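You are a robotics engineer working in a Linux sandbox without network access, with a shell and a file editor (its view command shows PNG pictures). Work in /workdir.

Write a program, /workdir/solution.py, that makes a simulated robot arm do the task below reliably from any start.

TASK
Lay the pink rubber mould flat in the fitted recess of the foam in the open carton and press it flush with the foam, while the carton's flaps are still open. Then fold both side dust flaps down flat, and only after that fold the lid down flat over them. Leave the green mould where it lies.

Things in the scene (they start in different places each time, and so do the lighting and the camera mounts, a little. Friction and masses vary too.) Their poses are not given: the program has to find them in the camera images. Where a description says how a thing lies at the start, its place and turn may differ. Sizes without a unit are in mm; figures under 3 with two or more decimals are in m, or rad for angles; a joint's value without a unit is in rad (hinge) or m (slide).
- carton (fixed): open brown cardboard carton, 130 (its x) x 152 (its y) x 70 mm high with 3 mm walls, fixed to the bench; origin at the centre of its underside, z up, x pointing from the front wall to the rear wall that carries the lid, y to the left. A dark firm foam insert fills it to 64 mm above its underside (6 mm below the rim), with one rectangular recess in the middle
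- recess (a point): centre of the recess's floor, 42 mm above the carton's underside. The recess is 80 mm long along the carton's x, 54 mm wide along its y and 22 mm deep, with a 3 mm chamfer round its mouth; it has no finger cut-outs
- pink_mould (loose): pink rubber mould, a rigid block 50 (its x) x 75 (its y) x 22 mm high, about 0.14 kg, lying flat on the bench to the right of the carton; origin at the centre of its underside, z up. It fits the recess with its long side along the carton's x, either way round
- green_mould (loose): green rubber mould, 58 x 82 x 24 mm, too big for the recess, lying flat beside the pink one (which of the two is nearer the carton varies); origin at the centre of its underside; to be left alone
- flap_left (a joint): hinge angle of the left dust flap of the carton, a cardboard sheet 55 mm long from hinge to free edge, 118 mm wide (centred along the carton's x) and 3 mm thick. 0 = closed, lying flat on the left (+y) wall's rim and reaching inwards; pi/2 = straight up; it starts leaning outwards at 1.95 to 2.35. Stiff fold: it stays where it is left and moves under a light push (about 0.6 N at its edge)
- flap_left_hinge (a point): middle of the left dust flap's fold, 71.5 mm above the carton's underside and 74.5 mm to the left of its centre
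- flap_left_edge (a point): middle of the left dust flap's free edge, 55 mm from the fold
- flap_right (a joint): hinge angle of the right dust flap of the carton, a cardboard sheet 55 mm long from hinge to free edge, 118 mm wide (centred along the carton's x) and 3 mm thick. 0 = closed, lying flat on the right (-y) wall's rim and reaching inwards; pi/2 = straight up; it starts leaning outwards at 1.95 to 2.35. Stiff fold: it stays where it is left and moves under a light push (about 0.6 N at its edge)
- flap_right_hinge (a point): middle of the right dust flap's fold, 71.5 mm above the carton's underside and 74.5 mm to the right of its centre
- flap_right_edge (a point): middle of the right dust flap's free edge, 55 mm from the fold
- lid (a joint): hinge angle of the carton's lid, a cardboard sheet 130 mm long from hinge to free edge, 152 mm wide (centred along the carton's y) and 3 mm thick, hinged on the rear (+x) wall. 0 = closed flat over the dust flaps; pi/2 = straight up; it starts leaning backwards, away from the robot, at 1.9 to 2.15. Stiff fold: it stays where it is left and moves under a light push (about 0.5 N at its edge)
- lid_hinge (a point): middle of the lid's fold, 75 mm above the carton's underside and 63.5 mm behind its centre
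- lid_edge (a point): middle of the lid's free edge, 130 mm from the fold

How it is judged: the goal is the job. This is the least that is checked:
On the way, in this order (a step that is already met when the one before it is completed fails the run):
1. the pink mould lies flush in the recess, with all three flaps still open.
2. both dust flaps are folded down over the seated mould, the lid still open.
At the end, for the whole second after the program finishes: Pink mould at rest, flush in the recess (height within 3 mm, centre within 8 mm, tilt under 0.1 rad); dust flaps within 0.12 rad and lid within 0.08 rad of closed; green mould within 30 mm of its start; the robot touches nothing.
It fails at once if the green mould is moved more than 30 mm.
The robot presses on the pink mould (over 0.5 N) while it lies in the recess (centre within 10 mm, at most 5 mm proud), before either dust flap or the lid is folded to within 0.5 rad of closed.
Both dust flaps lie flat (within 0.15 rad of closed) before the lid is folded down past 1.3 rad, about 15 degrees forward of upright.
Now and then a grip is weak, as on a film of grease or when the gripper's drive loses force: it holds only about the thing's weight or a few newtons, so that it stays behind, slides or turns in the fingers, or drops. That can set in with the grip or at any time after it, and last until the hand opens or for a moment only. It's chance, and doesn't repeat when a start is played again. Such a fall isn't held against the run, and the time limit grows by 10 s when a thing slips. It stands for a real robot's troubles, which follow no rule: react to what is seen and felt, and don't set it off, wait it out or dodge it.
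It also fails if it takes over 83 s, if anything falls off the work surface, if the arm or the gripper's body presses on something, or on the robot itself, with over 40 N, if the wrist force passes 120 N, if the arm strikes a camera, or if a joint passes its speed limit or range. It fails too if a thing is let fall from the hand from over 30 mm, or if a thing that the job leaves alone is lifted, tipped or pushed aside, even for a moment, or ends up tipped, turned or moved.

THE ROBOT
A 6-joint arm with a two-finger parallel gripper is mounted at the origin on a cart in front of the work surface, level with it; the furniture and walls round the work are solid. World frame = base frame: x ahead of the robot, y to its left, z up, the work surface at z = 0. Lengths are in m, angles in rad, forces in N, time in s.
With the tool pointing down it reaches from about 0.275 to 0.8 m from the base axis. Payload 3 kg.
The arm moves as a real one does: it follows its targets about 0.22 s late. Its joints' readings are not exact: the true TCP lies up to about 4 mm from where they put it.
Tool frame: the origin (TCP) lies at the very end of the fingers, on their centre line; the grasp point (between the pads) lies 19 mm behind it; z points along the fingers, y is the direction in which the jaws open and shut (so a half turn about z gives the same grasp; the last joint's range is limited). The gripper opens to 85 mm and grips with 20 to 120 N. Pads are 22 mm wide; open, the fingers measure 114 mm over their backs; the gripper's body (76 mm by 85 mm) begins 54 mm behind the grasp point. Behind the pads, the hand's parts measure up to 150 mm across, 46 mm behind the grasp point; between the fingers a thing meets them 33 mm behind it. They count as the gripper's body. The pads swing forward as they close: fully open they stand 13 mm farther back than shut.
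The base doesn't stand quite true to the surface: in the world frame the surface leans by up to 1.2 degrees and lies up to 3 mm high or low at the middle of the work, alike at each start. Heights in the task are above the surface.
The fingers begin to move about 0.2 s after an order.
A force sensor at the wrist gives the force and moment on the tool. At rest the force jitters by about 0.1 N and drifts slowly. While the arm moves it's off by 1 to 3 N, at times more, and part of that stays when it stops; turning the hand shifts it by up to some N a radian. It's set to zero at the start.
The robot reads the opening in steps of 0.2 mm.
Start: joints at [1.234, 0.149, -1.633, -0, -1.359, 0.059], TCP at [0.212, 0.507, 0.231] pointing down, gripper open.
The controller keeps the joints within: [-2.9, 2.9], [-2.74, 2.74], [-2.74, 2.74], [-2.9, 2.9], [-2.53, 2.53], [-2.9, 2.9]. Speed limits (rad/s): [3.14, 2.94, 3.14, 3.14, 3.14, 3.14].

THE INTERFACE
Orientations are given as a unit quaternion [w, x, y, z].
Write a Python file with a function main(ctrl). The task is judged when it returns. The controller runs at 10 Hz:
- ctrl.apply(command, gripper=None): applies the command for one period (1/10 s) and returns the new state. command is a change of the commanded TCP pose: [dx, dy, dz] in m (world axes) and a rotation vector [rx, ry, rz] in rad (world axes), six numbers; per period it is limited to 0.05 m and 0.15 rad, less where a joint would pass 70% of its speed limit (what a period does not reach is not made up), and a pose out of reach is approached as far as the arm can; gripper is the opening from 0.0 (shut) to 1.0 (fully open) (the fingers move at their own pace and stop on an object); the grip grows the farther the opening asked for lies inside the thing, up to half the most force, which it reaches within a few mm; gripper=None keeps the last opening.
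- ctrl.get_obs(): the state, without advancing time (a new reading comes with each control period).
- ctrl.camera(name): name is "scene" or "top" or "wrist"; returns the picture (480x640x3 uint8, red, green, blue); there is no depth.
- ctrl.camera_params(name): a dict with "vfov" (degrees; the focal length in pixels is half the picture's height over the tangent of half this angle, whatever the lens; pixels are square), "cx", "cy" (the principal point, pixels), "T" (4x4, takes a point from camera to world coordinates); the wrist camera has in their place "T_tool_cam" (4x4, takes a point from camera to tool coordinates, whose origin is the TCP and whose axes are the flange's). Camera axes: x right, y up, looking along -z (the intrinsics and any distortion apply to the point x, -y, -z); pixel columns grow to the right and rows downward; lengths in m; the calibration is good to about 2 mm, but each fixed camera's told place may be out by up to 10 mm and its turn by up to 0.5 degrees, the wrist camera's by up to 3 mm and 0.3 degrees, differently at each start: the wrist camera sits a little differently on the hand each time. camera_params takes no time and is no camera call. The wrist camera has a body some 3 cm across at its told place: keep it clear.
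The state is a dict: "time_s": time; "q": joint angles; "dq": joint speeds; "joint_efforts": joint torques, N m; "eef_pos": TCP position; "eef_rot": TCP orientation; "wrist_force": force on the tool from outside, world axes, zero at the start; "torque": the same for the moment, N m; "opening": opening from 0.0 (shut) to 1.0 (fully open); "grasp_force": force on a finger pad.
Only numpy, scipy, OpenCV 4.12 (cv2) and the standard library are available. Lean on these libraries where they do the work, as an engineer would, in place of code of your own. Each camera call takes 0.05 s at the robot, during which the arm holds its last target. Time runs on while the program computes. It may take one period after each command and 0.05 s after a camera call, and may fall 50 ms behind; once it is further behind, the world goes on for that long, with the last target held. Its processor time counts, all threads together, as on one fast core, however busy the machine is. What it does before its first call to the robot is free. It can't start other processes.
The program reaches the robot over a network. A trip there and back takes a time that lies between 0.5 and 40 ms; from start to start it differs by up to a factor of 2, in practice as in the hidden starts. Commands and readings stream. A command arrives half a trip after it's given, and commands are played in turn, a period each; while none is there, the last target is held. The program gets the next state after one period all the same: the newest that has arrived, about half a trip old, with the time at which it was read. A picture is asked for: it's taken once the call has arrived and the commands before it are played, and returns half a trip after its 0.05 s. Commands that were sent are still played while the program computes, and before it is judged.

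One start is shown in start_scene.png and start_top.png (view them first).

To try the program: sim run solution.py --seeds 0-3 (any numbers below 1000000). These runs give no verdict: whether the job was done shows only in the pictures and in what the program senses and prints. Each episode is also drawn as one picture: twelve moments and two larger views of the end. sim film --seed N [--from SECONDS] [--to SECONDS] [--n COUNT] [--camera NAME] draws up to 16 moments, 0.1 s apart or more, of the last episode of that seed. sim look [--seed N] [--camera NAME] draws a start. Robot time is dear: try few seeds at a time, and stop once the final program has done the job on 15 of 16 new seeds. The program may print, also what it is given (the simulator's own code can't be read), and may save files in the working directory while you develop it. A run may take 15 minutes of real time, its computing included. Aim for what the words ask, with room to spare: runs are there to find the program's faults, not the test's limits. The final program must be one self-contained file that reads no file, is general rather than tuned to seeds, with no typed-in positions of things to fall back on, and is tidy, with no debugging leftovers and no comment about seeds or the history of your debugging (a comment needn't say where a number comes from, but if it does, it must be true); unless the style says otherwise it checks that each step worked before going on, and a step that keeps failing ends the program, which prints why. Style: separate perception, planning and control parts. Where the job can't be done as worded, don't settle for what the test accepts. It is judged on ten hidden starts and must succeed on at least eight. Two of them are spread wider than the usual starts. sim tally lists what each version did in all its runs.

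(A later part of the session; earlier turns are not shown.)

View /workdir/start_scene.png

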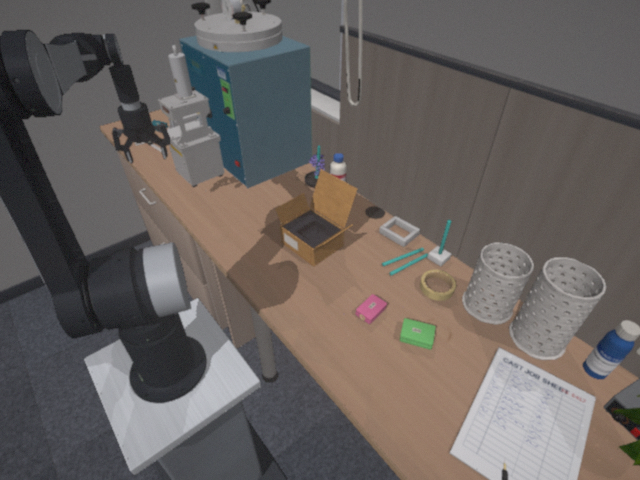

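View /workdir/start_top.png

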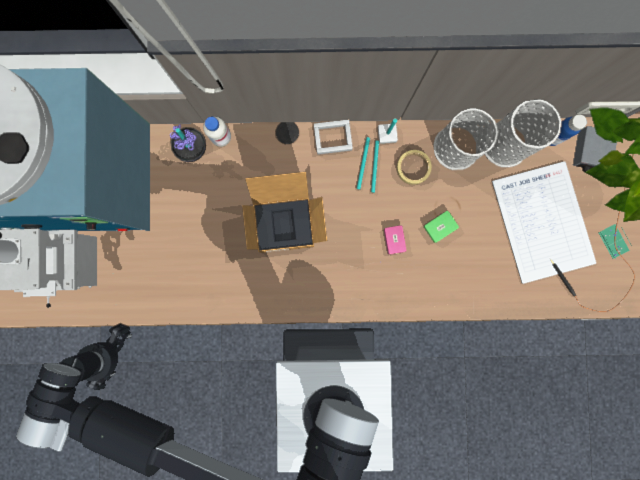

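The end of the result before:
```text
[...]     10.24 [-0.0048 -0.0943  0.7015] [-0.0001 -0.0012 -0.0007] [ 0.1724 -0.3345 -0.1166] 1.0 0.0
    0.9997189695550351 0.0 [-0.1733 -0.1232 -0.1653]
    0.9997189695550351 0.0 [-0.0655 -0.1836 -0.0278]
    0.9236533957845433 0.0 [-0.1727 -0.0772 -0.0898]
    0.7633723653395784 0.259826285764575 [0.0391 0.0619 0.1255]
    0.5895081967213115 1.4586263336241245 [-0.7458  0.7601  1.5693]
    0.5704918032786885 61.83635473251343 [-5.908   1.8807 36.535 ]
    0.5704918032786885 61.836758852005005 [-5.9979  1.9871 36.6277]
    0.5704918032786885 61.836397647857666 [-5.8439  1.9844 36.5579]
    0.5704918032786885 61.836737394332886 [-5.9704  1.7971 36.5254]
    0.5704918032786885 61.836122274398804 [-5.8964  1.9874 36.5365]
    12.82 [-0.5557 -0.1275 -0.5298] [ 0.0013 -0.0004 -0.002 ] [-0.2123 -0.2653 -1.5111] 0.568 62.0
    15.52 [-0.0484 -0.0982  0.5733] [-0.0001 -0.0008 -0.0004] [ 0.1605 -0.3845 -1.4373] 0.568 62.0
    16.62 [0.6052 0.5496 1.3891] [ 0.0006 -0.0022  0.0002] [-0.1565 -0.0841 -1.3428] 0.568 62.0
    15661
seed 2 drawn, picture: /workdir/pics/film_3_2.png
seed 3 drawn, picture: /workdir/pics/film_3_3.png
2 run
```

```bash
cd /workdir; python3 - <<'E'
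import pickle,cv2,numpy as np
D=pickle.load(open('d/probe_15661.pkl','rb'))
print(D['par'])
ims=[]
for n,c,im,o in D['sh'][1:]:
    im=im[...,::-1].copy();cv2.putText(im,n,(5,25),0,1,(0,0,255),2);ims.append(im)
while len(ims)%3: ims.append(ims[0]*0)
cv2.imwrite('m.png',np.vstack([np.hstack(ims[i:i+3]) for i in range(0,len(ims),3)]))
E
```

View /workdir/m.png

```text
{'scene': {'vfov': 62.37619579490464, 'cx': 322.97996647877153, 'cy': 237.03580135012598, 'T': array([[ 0.77678462,  0.41638801, -0.47246872, -0.02345186],
       [-0.62962699,  0.49769751, -0.59654592, -0.640461  ],
       [-0.01324807,  0.76086675,  0.6487729 ,  0.84593289],
       [ 0.        ,  0.        ,  0.        ,  1.        ]])}, 'top': {'vfov': 46.68342308049482, 'cx': 315.6615469742315, 'cy': 235.65308306871478, 'T': array([[-0.03013557,  0.99821692, -0.05152511,  0.42981263],
       [-0.99952788, -0.03040384, -0.00443063,  0.02497275],
       [-0.00598929,  0.05136727,  0.99866187,  1.58672726],
       [ 0.        ,  0.        ,  0.        ,  1.        ]])}, 'wrist': {'vfov': 55.318848763944764, 'cx': 320.5816044121828, 'cy': 245.34250817754432, 'T_tool_cam': array([[-9.84053254e-04,  9.45445539e-01,  3.25778705e-01,
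         8.22788519e-02],
       [ 9.99998930e-01,  5.77839752e-04,  1.34366114e-03,
         7.35951283e-03],
       [ 1.08211054e-03,  3.25779679e-01, -9.45445096e-01,
        -1.43032459e-01],
       [ 0.00000000e+00,  0.00000000e+00,  0.00000000e+00,
         1.00000000e+00]])}}
```

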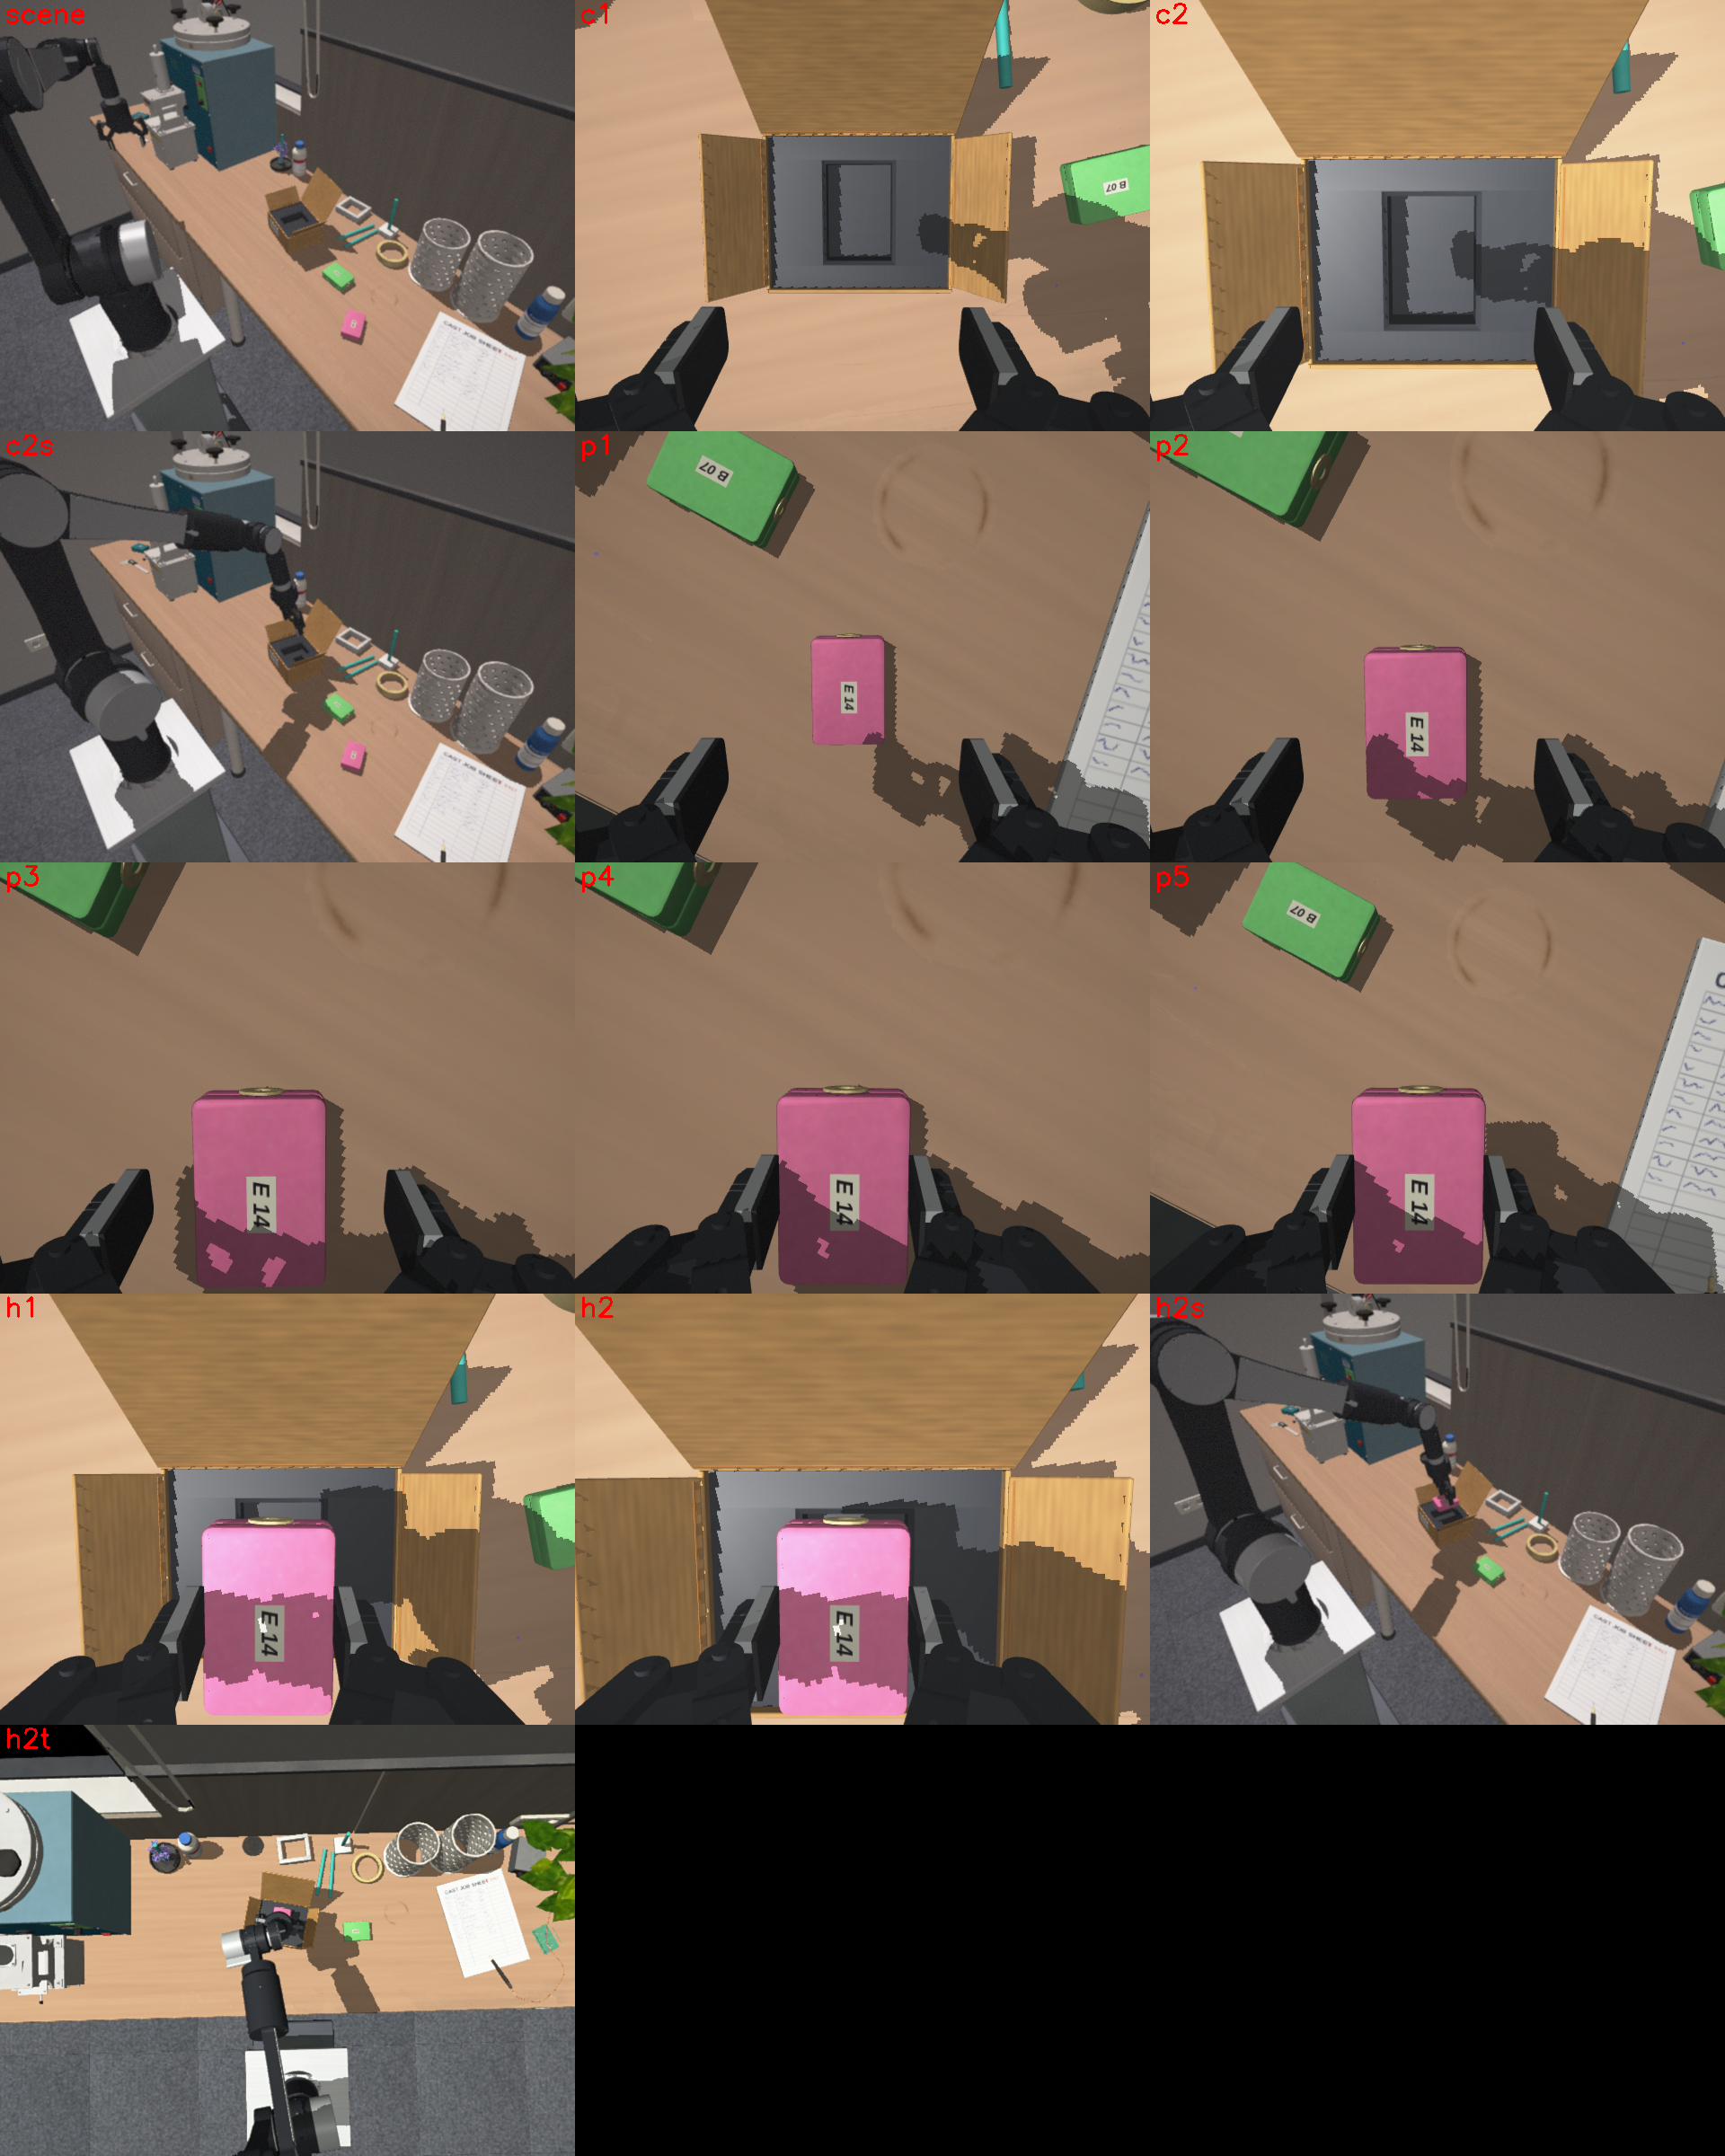

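```bash
cd /workdir; cat > perc.py <<'E'
"""Seat the pink mould in the carton's recess, fold both dust flaps, then fold the lid."""
import itertools

import cv2
import numpy as np
from scipy.ndimage import map_coordinates
from scipy.optimize import least_squares
from scipy.spatial.transform import Rotation

# ======================================================================================
# Geometry (metres, radians). Poses are 4x4 matrices. A mould's frame has its origin at
# the centre of its underside and its x along the long side, as the recess has.
# ======================================================================================
X, Y, Z = np.eye(3)
PINK = np.array([0.075, 0.050, 0.022])
GREEN = np.array([0.082, 0.058, 0.024])
CARTON = np.array([0.130, 0.152, 0.070])
SHEET = 0.003
FOAM = CARTON[:2] - 2 * SHEET
FOAM_TOP = 0.064
RECESS_FLOOR = 0.042


class Failure(Exception):
    """A step could not be done; the message says why."""


def pose(position=(0, 0, 0), rotvec=(0, 0, 0)):
    T = np.eye(4)
    T[:3, :3] = Rotation.from_rotvec(rotvec).as_matrix()
    T[:3, 3] = position
    return T


def transform(T, points):
    return np.asarray(points) @ T[:3, :3].T + T[:3, 3]


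def shifted(T, offset):
    return pose(offset) @ T


def inverse(T):
    return np.linalg.inv(T)


def rotvec_of(T):
    return Rotation.from_matrix(T[:3, :3]).as_rotvec()


def yaw_of(T):
    return np.arctan2(T[1, 0], T[0, 0])


def tilt_of(T):
    return np.arccos(np.clip(T[2, 2], -1, 1))


def facing(T, direction):
    """T, or T half turned about its z: whichever has its x nearer to the direction."""
    return T if T[:3, 0] @ direction >= 0 else T @ pose(rotvec=np.pi * Z)


class Flap:
    """A hinged sheet, described in the carton's frame."""

    def __init__(self, name, hinge, inward, length, width):
        self.name, self.hinge, self.inward = name, np.array(hinge), inward
        self.length, self.width = length, width

    def frame(self, angle):
        """Origin on the fold, x towards the free edge, z out of the outer face."""
        closed = pose(self.hinge, np.arctan2(self.inward[1], self.inward[0]) * Z)
        return closed @ pose(rotvec=-angle * Y)


LEFT_FLAP = Flap("left dust flap", (0, 0.0745, 0.0715), -Y, 0.055, 0.118)
RIGHT_FLAP = Flap("right dust flap", (0, -0.0745, 0.0715), Y, 0.055, 0.118)
LID = Flap("lid", (0.0635, 0, 0.075), -X, 0.130, 0.152)
FLAPS = (LEFT_FLAP, RIGHT_FLAP, LID)


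# ======================================================================================
# Perception
# ======================================================================================
class View:
    """A picture together with the camera that took it."""

    def __init__(self, image, params, camera_pose):
        self.image = image.astype(np.float32)
        self.pose = np.asarray(camera_pose)
        self.to_camera = inverse(self.pose)
        self.focal = image.shape[0] / 2 / np.tan(np.radians(params["vfov"]) / 2)
        self.centre = np.array([params["cx"], params["cy"]]) - 0.5
        self.size = np.array(image.shape[1::-1])

    def project(self, points):
        p = transform(self.to_camera, points)
        return self.centre + self.focal * p[..., :2] * (1, -1) / np.maximum(-p[..., 2:], 1e-3)

    def on_level(self, pixels, height):
        xy = (pixels - self.centre) * (1, -1) / self.focal
        rays = np.c_[xy, -np.ones(len(xy))] @ self.pose[:3, :3].T
        return self.pose[:3, 3] + rays * (height - self.pose[2, 3]) / rays[:, 2:]

    def shows(self, pixels, margin=2):
        return np.all((pixels >= margin) & (pixels <= self.size - 1 - margin), axis=-1)

    def channels(self):
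        return np.moveaxis(self.image, -1, 0)


def sample(channel, pixels):
    return map_coordinates(channel, [pixels[..., 1], pixels[..., 0]], order=1, mode="nearest")


def pink_mask(view):
    r, g, b = view.channels()
    return (r - g > 0.12 * r + 5) & (b - g > 0.04 * r + 2) & (r > 0.92 * b)


def green_mask(view):
    r, g, b = view.channels()
    return (g - r > 0.15 * g + 5) & (g - b > 0.2 * g + 5)


def foam_mask(view):
    r, _, b = view.channels()
    return r - b < 0.15 * r + 2


def outlines(mask):
    found, _ = cv2.findContours(mask.astype(np.uint8), cv2.RETR_LIST, cv2.CHAIN_APPROX_NONE)
    return [c[:, 0].astype(float) for c in found if len(c) >= 20]


def find_rectangle(view, mask, size, height, tolerance=0.25):
    """Pose on the bench of the blob most like a level rectangle at that height, or None."""
    best, best_error = None, tolerance
    for outline in outlines(mask):
        points = (view.on_level(outline, height)[:, :2] * 1000).astype(np.float32)
        centre, sides, degrees = cv2.minAreaRect(points)
        fill = cv2.contourArea(points) / max(sides[0] * sides[1], 1)
        for turn, seen in ((0, sides), (90, sides[::-1])):
            error = np.abs(np.array(seen) / 1000 / size[:2] - 1).mean() + 0.5 * (1 - fill)
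            if error < best_error:
                best_error = error
                best = pose((*np.array(centre) / 1000, 0), np.radians(degrees + turn) * Z)
    return None if best is None else facing(best, X)


def foam_border(view, carton):
    """Points round the foam's visible border in the carton's frame, and their outward normals."""
    eye = transform(inverse(carton), view.pose[:3, 3])
    points, normals = [], []
    for axis, sign in itertools.product((0, 1), (-1, 1)):
        side = np.zeros((30, 3))
        side[:, axis] = sign * FOAM[axis] / 2
        side[:, 1 - axis] = np.linspace(-0.45, 0.45, len(side)) * FOAM[1 - axis]
        rim_hides_foam = sign * eye[axis] > FOAM[axis] / 2
        side[:, 2] = CARTON[2] if rim_hides_foam else FOAM_TOP
        points.append(side)
        normals.append(np.tile(sign * np.eye(3)[axis], (len(side), 1)))
    return np.vstack(points), np.vstack(normals)


def fit_carton(view, carton):
    """Refine the carton's pose on the edges where grey foam meets brown cardboard."""
    r, _, b = view.channels()
    warmth = (r - b) / (r + b + 20)
    for reach in (36, 10, 4):
        points, outward = foam_border(view, carton)
        pixels = view.project(transform(carton, points))
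        normals = view.project(transform(carton, points + 0.001 * outward)) - pixels
        normals /= np.linalg.norm(normals, axis=1, keepdims=True)
        steps = np.arange(-reach, reach + 0.1, 0.5)
        profile = sample(warmth, pixels[:, None] + steps[:, None] * normals[:, None])
        rise = np.maximum(np.diff(profile), 0)
        peak = np.argmax(profile[:, 4:] - profile[:, :-4], axis=1)
        window = peak[:, None] + np.arange(4)
        weight = np.take_along_axis(rise, window, axis=1)
        offset = (weight * (steps[window] + 0.25)).sum(1) / (weight.sum(1) + 1e-9)
        edges = pixels + offset[:, None] * normals
        good = (weight.sum(1) > 0.1) & view.shows(edges)
        if good.mean() < 0.5:
            raise Failure("the foam's border is not visible")

        def residuals(v):
            moved = view.project(transform(carton @ pose(v[:3], v[3:]), points))
            return np.r_[((moved - edges) * normals).sum(1)[good], v[3:5] / 0.02]

        fit = least_squares(residuals, np.zeros(6), loss="soft_l1", f_scale=0.5,
                            x_scale=[0.001] * 3 + [0.01] * 3, max_nfev=20)
        carton = carton @ pose(fit.x[:3], fit.x[3:])
    if np.median(np.abs(fit.fun)) > 1.0 or tilt_of(carton) > 0.08:
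        raise Failure("the carton's model does not match the picture")
    return carton


def flap_angle(view, carton, flap):
    """The hinge angle at which the sheet's outline best parts cardboard from background."""
    _, g, b = view.channels()
    cardboard = np.clip(np.log((g + 5) / (b + 5)), 0.15, 0.5)
    along, across = np.linspace(0.15, 0.97, 20), np.linspace(-0.47, 0.47, 20)
    outline = np.vstack([np.c_[np.ones(20), across], np.c_[along, np.full(20, 0.5)],
                         np.c_[along, np.full(20, -0.5)]]) * (flap.length, flap.width)
    outline = np.c_[outline, np.zeros(len(outline))]
    margin = 0.0012 * np.repeat([X, Y, -Y], 20, axis=0)
    angles, scores = np.arange(-0.04, 3.2, 0.02), []
    for angle in angles:
        sheet = carton @ flap.frame(angle)
        seen_face = np.sign(transform(inverse(sheet), view.pose[:3, 3])[2]) * SHEET / 2 * Z
        inner = view.project(transform(sheet, outline + seen_face - margin))
        outer = view.project(transform(sheet, outline + seen_face + margin))
        contrast = sample(cardboard, inner) - sample(cardboard, outer)
        scores.append(np.mean(contrast * view.shows(outer)))
    return angles[np.argmax(scores)]


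def rounded_block(size, corner, fillet):
    """Points on a block with rounded upright corners and filleted top and bottom edges."""
    points = []
    for sx, sy, sz in itertools.product((-1, 1), repeat=3):
        for a, e in itertools.product(np.linspace(0, np.pi / 2, 4), np.linspace(0, np.pi / 2, 3)):
            radius = corner - fillet + fillet * np.cos(e)
            points.append((sx * (size[0] / 2 - corner + radius * np.cos(a)),
                           sy * (size[1] / 2 - corner + radius * np.sin(a)),
                           size[2] / 2 + sz * (size[2] / 2 - fillet + fillet * np.sin(e))))
    return np.array(points)


PINK_SHAPE = rounded_block(PINK, corner=0.005, fillet=0.0015)


def outside_hull(pixels, shape):
    """Signed distance of each pixel from the convex hull of the shape's pixels."""
    hull = shape[cv2.convexHull(shape.astype(np.float32), returnPoints=False)[:, 0]]
    sides = np.roll(hull, -1, axis=0) - hull
    normals = sides[:, ::-1] * (1, -1) / (np.linalg.norm(sides, axis=1, keepdims=True) + 1e-12)
    return (pixels @ normals.T - (hull * normals).sum(1)).max(axis=1)


def pink_silhouette(view):
    """Pixels on the pink blob's own outline (none where it is cut off or covered), or None."""
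    blobs = outlines(pink_mask(view))
    if not blobs:
        return None
    blob = max(blobs, key=lambda c: cv2.contourArea(c.astype(np.float32)))
    pixels = blob[(outside_hull(blob, blob) > -1.5) & view.shows(blob)]
    return pixels[::len(pixels) // 150 + 1] if len(pixels) >= 80 else None


def fit_mould(view, pixels, guess, tilt_sigma):
    """Fit the mould's pose to its silhouette; returns the pose and the misfit in pixels."""
    middle = pose(PINK[2] / 2 * Z)

    def moved(v):
        return guess @ middle @ pose(v[:3], v[3:]) @ inverse(middle)

    def residuals(v):
        shape = view.project(transform(moved(v), PINK_SHAPE))
        return np.r_[outside_hull(pixels, shape) + 0.5, v[3:5] / tilt_sigma]

    v = np.zeros(6)
    for scale in (5.0, 0.7):
        fit = least_squares(residuals, v, loss="soft_l1", f_scale=scale, ftol=1e-4,
                            x_scale=[0.001] * 3 + [0.02] * 3, max_nfev=25)
        v = fit.x
    return moved(v), np.mean(np.abs(fit.fun[:-2]))
E
cat > off.py <<'E'
import pickle,time,perc
from perc import *
np.set_printoptions(precision=4,suppress=True,linewidth=200)
D=pickle.load(open('d/probe_15661.pkl','rb'));V={};TT={}
for n,c,im,o in D['sh']:
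    P=D['par'][c];T=pose(o['eef_pos'],Rotation.from_quat(o['eef_rot'],scalar_first=True).as_rotvec());TT[n]=T
    V[n]=View(im,P,T@P['T_tool_cam'] if c=='wrist' else P['T'])
def s(T): return f"{np.round(T[:3,3]*1000,1)} {rotvec_of(T)}"
t=V['top'];C=find_rectangle(t,foam_mask(t),FOAM,FOAM_TOP);M=find_rectangle(t,pink_mask(t),PINK,.018);G=find_rectangle(t,green_mask(t),GREEN,.02)
print(s(C),s(M),s(G))
for n in('c1','c2','h1','h2'):
    t0=time.time()
    try:c=fit_carton(V[n],C)
    except Failure as e: print(e);continue
    t1=time.time();print(n,s(c),[round(flap_angle(V[n],c,f),2) for f in FLAPS],t1-t0,time.time()-t1)
for cr,fl in((.005,.0015),(.004,.0015),(.004,.0025),(.004,.0005),(.003,.0015)):
  perc.PINK_SHAPE=rounded_block(PINK,cr,fl);print(cr,fl)
  for n in('p1','p2','p3','p4','p5','h1','h2'):
    t0=time.time();g=M if n in('p1','p2','p3','p4') else TT[n]@inverse(TT['p3'])@M
    m,e=fit_mould(V[n],pink_silhouette(V[n]),g,np.array([.01,.05]));print(n,s(m),s(inverse(m)@TT[n]),round(e,2),round(time.time()-t0,3))
def tri(a,b):
    A=[];B=[]
    for v,p in((V['top'],a),(V['scene'],b)):
        o=v.pose[:3,3];d=v.on_level(np.array([p],float),0)[0]-o;d/=np.linalg.norm(d);Q=np.eye(3)-np.outer(d,d);A.append(Q);B.append(Q@o)
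    return np.linalg.lstsq(np.vstack(A),np.hstack(B))[0]
cv2.imwrite('m.png',np.hstack([cv2.resize(V[k].image[...,::-1],None,fx=1.5,fy=1.5) for k in('top','scene')]))
E
python3 off.py; for s in $(seq 9 40); do sim look --seed $s --camera top >/dev/null; done
python3 - <<'E'
import pickle
from perc import *
D=pickle.load(open('d/probe_15661.pkl','rb'));P=D['par']['top']
for i in range(1,41):
    t=View(cv2.imread(f'pics/look_{i}.png')[...,::-1],P,P['T'])
    r=[find_rectangle(t,foam_mask(t),FOAM,FOAM_TOP),find_rectangle(t,pink_mask(t),PINK,.018),find_rectangle(t,green_mask(t),GREEN,.02)]
    print(i,[None if T is None else (int(T[0,3]*1000),int(T[1,3]*1000),round(float(yaw_of(T)),2)) for T in r], [int(1000*np.linalg.norm(r[1][:2,3]-r[k][:2,3])) for k in (0,2) if r[k] is not None])
E
```

View /workdir/m.png

```text
[547.9  36.7   0. ] [ 0.      0.     -0.2038] [ 435.7 -340.1    0. ] [0.     0.     0.5267] [ 519.6 -197.9    0. ] [0.     0.     1.5404]
c1 [533.3  37.8  -0.2] [ 0.003   0.0261 -0.2026] [np.float64(2.26), np.float64(2.14), np.float64(2.06)] 0.07547855377197266 0.22333192825317383
c2 [533.4  37.8  -0.5] [-0.0061  0.0233 -0.2018] [np.float64(3.0), np.float64(2.16), np.float64(2.08)] 0.08627557754516602 0.24179697036743164
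h1 [533.5  38.   -0.4] [-0.0058  0.0216 -0.2027] [np.float64(3.1), np.float64(2.16), np.float64(2.06)] 0.08758163452148438 0.1960909366607666
the carton's model does not match the picture
0.005 0.0015
p1 [ 425.8 -340.4    0.5] [-0.0182  0.0812  0.5249] [  0.1  -2.7 140.7] [ 3.1038 -0.0097  0.4585] 0.28 0.17
p2 [ 426.5 -339.6    0.6] [-0.0005  0.0109  0.5256] [10.  -3.6 60.5] [ 3.1189 -0.0106  0.3473] 0.33 0.071
p3 [ 426.4 -339.7    1. ] [0.0029 0.0142 0.5243] [10.4 -3.5 13.8] [ 3.1149 -0.0086  0.3503] 0.32 0.067
p4 [ 428.5 -342.8    0.8] [0.0003 0.0098 0.5102] [ 9.7 -0.2 14.2] [3.1195 0.0114 0.3456] 0.34 0.063
p5 [ 427.8 -342.6  155.4] [0.0061 0.0072 0.5075] [ 9.7 -0.3 14.6] [3.1173 0.0147 0.3389] 0.38 0.064
h1 [540.3  40.4 157. ] [ 0.0067  0.0002 -0.2124] [ 9.5 -0.3 13.7] [3.1183 0.0138 0.3318] 0.34 0.059
h2 [540.7  40.6  97.4] [-0.0007  0.0064 -0.2146] [ 9.3 -0.2 13.7] [-3.1203 -0.0163 -0.3413] 0.44 0.066
0.004 0.0015
p1 [ 425.8 -340.3    0.1] [-0.0126  0.0595  0.5242] [  3.2  -2.7 141.1] [ 3.1088 -0.0085  0.4242] 0.29 0.102
p2 [ 426.4 -339.6    0.4] [ 0.0056 -0.0055  0.5249] [11.1 -3.5 60.5] [ 3.1201 -0.0092  0.3203] 0.3 0.08
p3 [ 426.3 -339.7    0.8] [0.0057 0.0092 0.5239] [10.5 -3.5 13.9] [ 3.1145 -0.0077  0.3415] 0.29 0.074
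p4 [ 428.4 -342.8    0.6] [0.0029 0.0016 0.5098] [ 9.9 -0.2 14.3] [3.1206 0.0122 0.3323] 0.3 0.077
p5 [ 427.7 -342.6  155.2] [ 0.0091 -0.001   0.5071] [10.  -0.3 14.7] [3.118  0.0155 0.3254] 0.3 0.065
h1 [540.2  40.5 156.8] [ 0.007  -0.008  -0.2129] [ 9.8 -0.3 13.8] [3.1185 0.0147 0.3191] 0.28 0.064
h2 [540.7  40.6  97.2] [ 0.0001 -0.0024 -0.2149] [ 9.5 -0.2 13.8] [-3.1234 -0.0172 -0.328 ] 0.39 0.063
0.004 0.0025
p1 [ 425.9 -340.3    1.1] [-0.0102  0.0506  0.524 ] [  4.4  -2.7 140.1] [ 3.1107 -0.008   0.41  ] 0.29 0.071
p2 [ 426.6 -339.6    1.5] [ 0.0053 -0.006   0.525 ] [10.9 -3.5 59.4] [ 3.1206 -0.0094  0.3197] 0.27 0.061
p3 [ 426.5 -339.6    1.9] [0.0043 0.0118 0.5242] [10.3 -3.5 12.9] [ 3.1146 -0.0082  0.346 ] 0.29 0.082
p4 [ 428.6 -342.7    1.7] [0.0019 0.0044 0.5099] [ 9.7 -0.2 13.3] [3.1203 0.012  0.3369] 0.31 0.067
p5 [ 427.9 -342.5  156.3] [0.0081 0.002  0.5073] [ 9.7 -0.3 13.7] [3.1176 0.0151 0.3303] 0.3 0.069
h1 [540.4  40.4 157.8] [ 0.0074 -0.0044 -0.2126] [ 9.5 -0.3 12.8] [3.1178 0.0143 0.3247] 0.3 0.069
h2 [540.9  40.6  98.3] [ 0.0007  0.0012 -0.2146] [ 9.3 -0.2 12.7] [-3.123  -0.0167 -0.3337] 0.38 0.059
0.004 0.0005
p1 [ 425.7 -340.4   -0.8] [-0.016   0.0703  0.5246] [  1.6  -2.8 142. ] [ 3.1069 -0.0092  0.4416] 0.29 0.077
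p2 [ 426.3 -339.7   -0.8] [ 0.0045 -0.0005  0.5249] [11.  -3.5 61.7] [ 3.1191 -0.0091  0.3282] 0.34 0.077
p3 [ 426.1 -339.8   -0.2] [0.0073 0.0063 0.5235] [10.8 -3.5 14.9] [ 3.1143 -0.0069  0.3365] 0.3 0.085
p4 [ 428.3 -342.9   -0.4] [0.0033 0.0011 0.5098] [10.1 -0.2 15.3] [3.1205 0.0122 0.3313] 0.29 0.076
p5 [ 427.5 -342.7  154.2] [0.0091 0.0006 0.5072] [10.2 -0.3 15.8] [3.1173 0.0154 0.3277] 0.32 0.071
h1 [540.   40.5 155.7] [ 0.0069 -0.0084 -0.2129] [10.  -0.3 14.8] [3.1186 0.0147 0.3185] 0.27 0.067
h2 [540.5  40.7  96.2] [-0.0002 -0.0025 -0.2151] [ 9.8 -0.2 14.8] [-3.1231 -0.0174 -0.3278] 0.4 0.058
0.003 0.0015
p1 [ 425.8 -340.3   -0.2] [-0.0112  0.0545  0.5243] [  3.9  -2.7 141.4] [ 3.1098 -0.0086  0.4161] 0.32 0.098
p2 [ 426.4 -339.6    0.2] [ 0.0102 -0.0151  0.5244] [11.7 -3.4 60.6] [ 3.1198 -0.0081  0.304 ] 0.34 0.059
p3 [ 426.2 -339.7    0.7] [0.0096 0.0053 0.5234] [10.6 -3.5 14. ] [ 3.1126 -0.0065  0.334 ] 0.35 0.064
p4 [ 428.4 -342.8    0.5] [ 0.0048 -0.0003  0.5097] [10.  -0.3 14.4] [3.1197 0.0126 0.3285] 0.34 0.06
p5 [ 427.6 -342.6  155.1] [ 0.0117 -0.0036  0.5074] [10.1 -0.3 14.8] [3.1166 0.0154 0.3203] 0.31 0.057
h1 [540.2  40.5 156.6] [ 0.0077 -0.011  -0.2127] [ 9.9 -0.3 13.9] [3.1179 0.0146 0.3144] 0.33 0.065
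h2 [540.6  40.7  97.1] [ 0.0006 -0.006  -0.2146] [ 9.7 -0.3 13.9] [-3.1248 -0.0169 -0.3226] 0.43 0.06
1 [(515, 124, 0.21), (613, -248, 0.01), (480, -210, 1.26)] [386, 138]
2 [(548, 36, -0.2), (436, -339, 0.53), (519, -197, 1.54)] [392, 164]
3 [(429, 163, 0.03), (377, -255, 0.08), (473, -172, 1.47)] [421, 126]
4 [(485, 233, -0.21), (526, -232, -0.58), (409, -160, -1.49)] [468, 137]
5 [(434, 246, -0.12), (457, -253, 0.39), (423, -362, 1.54)] [499, 114]
6 [(502, 156, -0.11), (533, -279, -0.7), (421, -330, -1.2)] [437, 123]
7 [(506, 123, -0.15), (424, -300, -1.1), (469, -121, 1.54)] [431, 184]
8 [(417, 63, 0.14), (591, -277, 0.6), (475, -376, -1.5)] [382, 152]
9 [(525, 165, 0.09), (556, -82, -1.14), (426, -356, 1.2)] [249, 303]
10 [(462, 117, -0.18), (414, -219, 0.68), (365, -124, -1.49)] [340, 106]
11 [(440, 70, -0.28), (539, -261, 1.54), (436, -353, 1.38)] [346, 138]
12 [(565, 65, -0.22), (527, -217, 0.93), (408, -145, -1.54)] [285, 139]
13 [(547, 261, -0.13), (586, -226, -1.49), (460, -199, -1.09)] [490, 128]
14 [(465, 131, 0.17), (459, -104, -0.92), (470, -370, 1.33)] [235, 266]
15 [(565, 212, -0.25), (577, -233, 1.29), (447, -355, 1.54)] [446, 178]
16 [(472, 5, -0.1), (555, -391, -0.9), (496, -262, -1.23)] [405, 141]
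17 [(506, 164, -0.08), (389, -216, -1.17), (505, -408, -1.28)] [399, 223]
18 [(451, 138, -0.23), (410, -173, 0.25), (453, -385, 1.54)] [314, 216]
19 [(471, 235, -0.23), (353, -280, -0.19), (475, -328, -1.4)] [528, 131]
20 [(526, 144, 0.01), (502, -186, -0.35), (473, -300, 1.18)] [332, 117]
21 [(549, 157, -0.26), (444, -123, 0.92), (443, -300, 1.47)] [300, 176]
22 [(465, 106, 0.03), (418, -253, -1.1), (378, -366, 1.18)] [362, 119]
23 [(584, 82, -0.25), (366, -280, 1.53), (491, -172, 1.22)] [423, 164]
24 [(593, 105, -0.03), (480, -298, 0.5), (465, -175, -1.43)] [419, 123]
25 [(496, -46, -0.11), (459, -338, -0.58), (435, -216, -1.22)] [294, 124]
26 [(419, 72, 0.08), (424, -87, -0.25), (430, -344, 1.53)] [160, 256]
27 [(478, 166, -0.14), (502, -215, -1.49), (513, -96, -1.51)] [382, 119]
28 [(530, 79, -0.24), (393, -356, 0.02), (449, -202, -1.08)] [456, 163]
29 [(474, 134, -0.15), (526, -407, 1.53), (442, -240, -1.28)] [543, 186]
30 [(466, 2, 0.0), (516, -286, 0.89), (450, -380, 1.54)] [293, 114]
31 [(557, 106, -0.03), (530, -321, -0.82), (447, -167, -1.44)] [428, 174]
32 [(456, 206, -0.12), (507, -69, -1.22), (454, -370, 1.29)] [281, 305]
33 [(564, 77, -0.14), (326, -254, 0.36), (466, -204, 1.38)] [408, 148]
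34 [(505, 108, 0.07), (392, -230, -0.36), (502, -332, -1.55)] [357, 149]
35 [(437, 197, 0.19), (481, -296, 1.18), (468, -177, 1.4)] [495, 118]
36 [(445, 96, -0.08), (538, -348, -1.04), (459, -218, 1.27)] [455, 152]
37 [(440, 11, 0.05), (431, -334, 0.61), (412, -211, -1.33)] [345, 123]
38 [(481, 114, 0.03), (486, -199, -0.69), (414, -379, 0.93)] [314, 194]
39 [(479, 168, -0.11), (578, -254, -0.22), (533, -377, -1.23)] [434, 130]
40 [(502, 87, -0.27), (378, -229, 1.46), (437, -376, 1.04)] [340, 158]
[ WARN:0@6.520] global loadsave.cpp:1063 imwrite_ Unsupported depth image for selected encoder is fallbacked to CV_8U.
```

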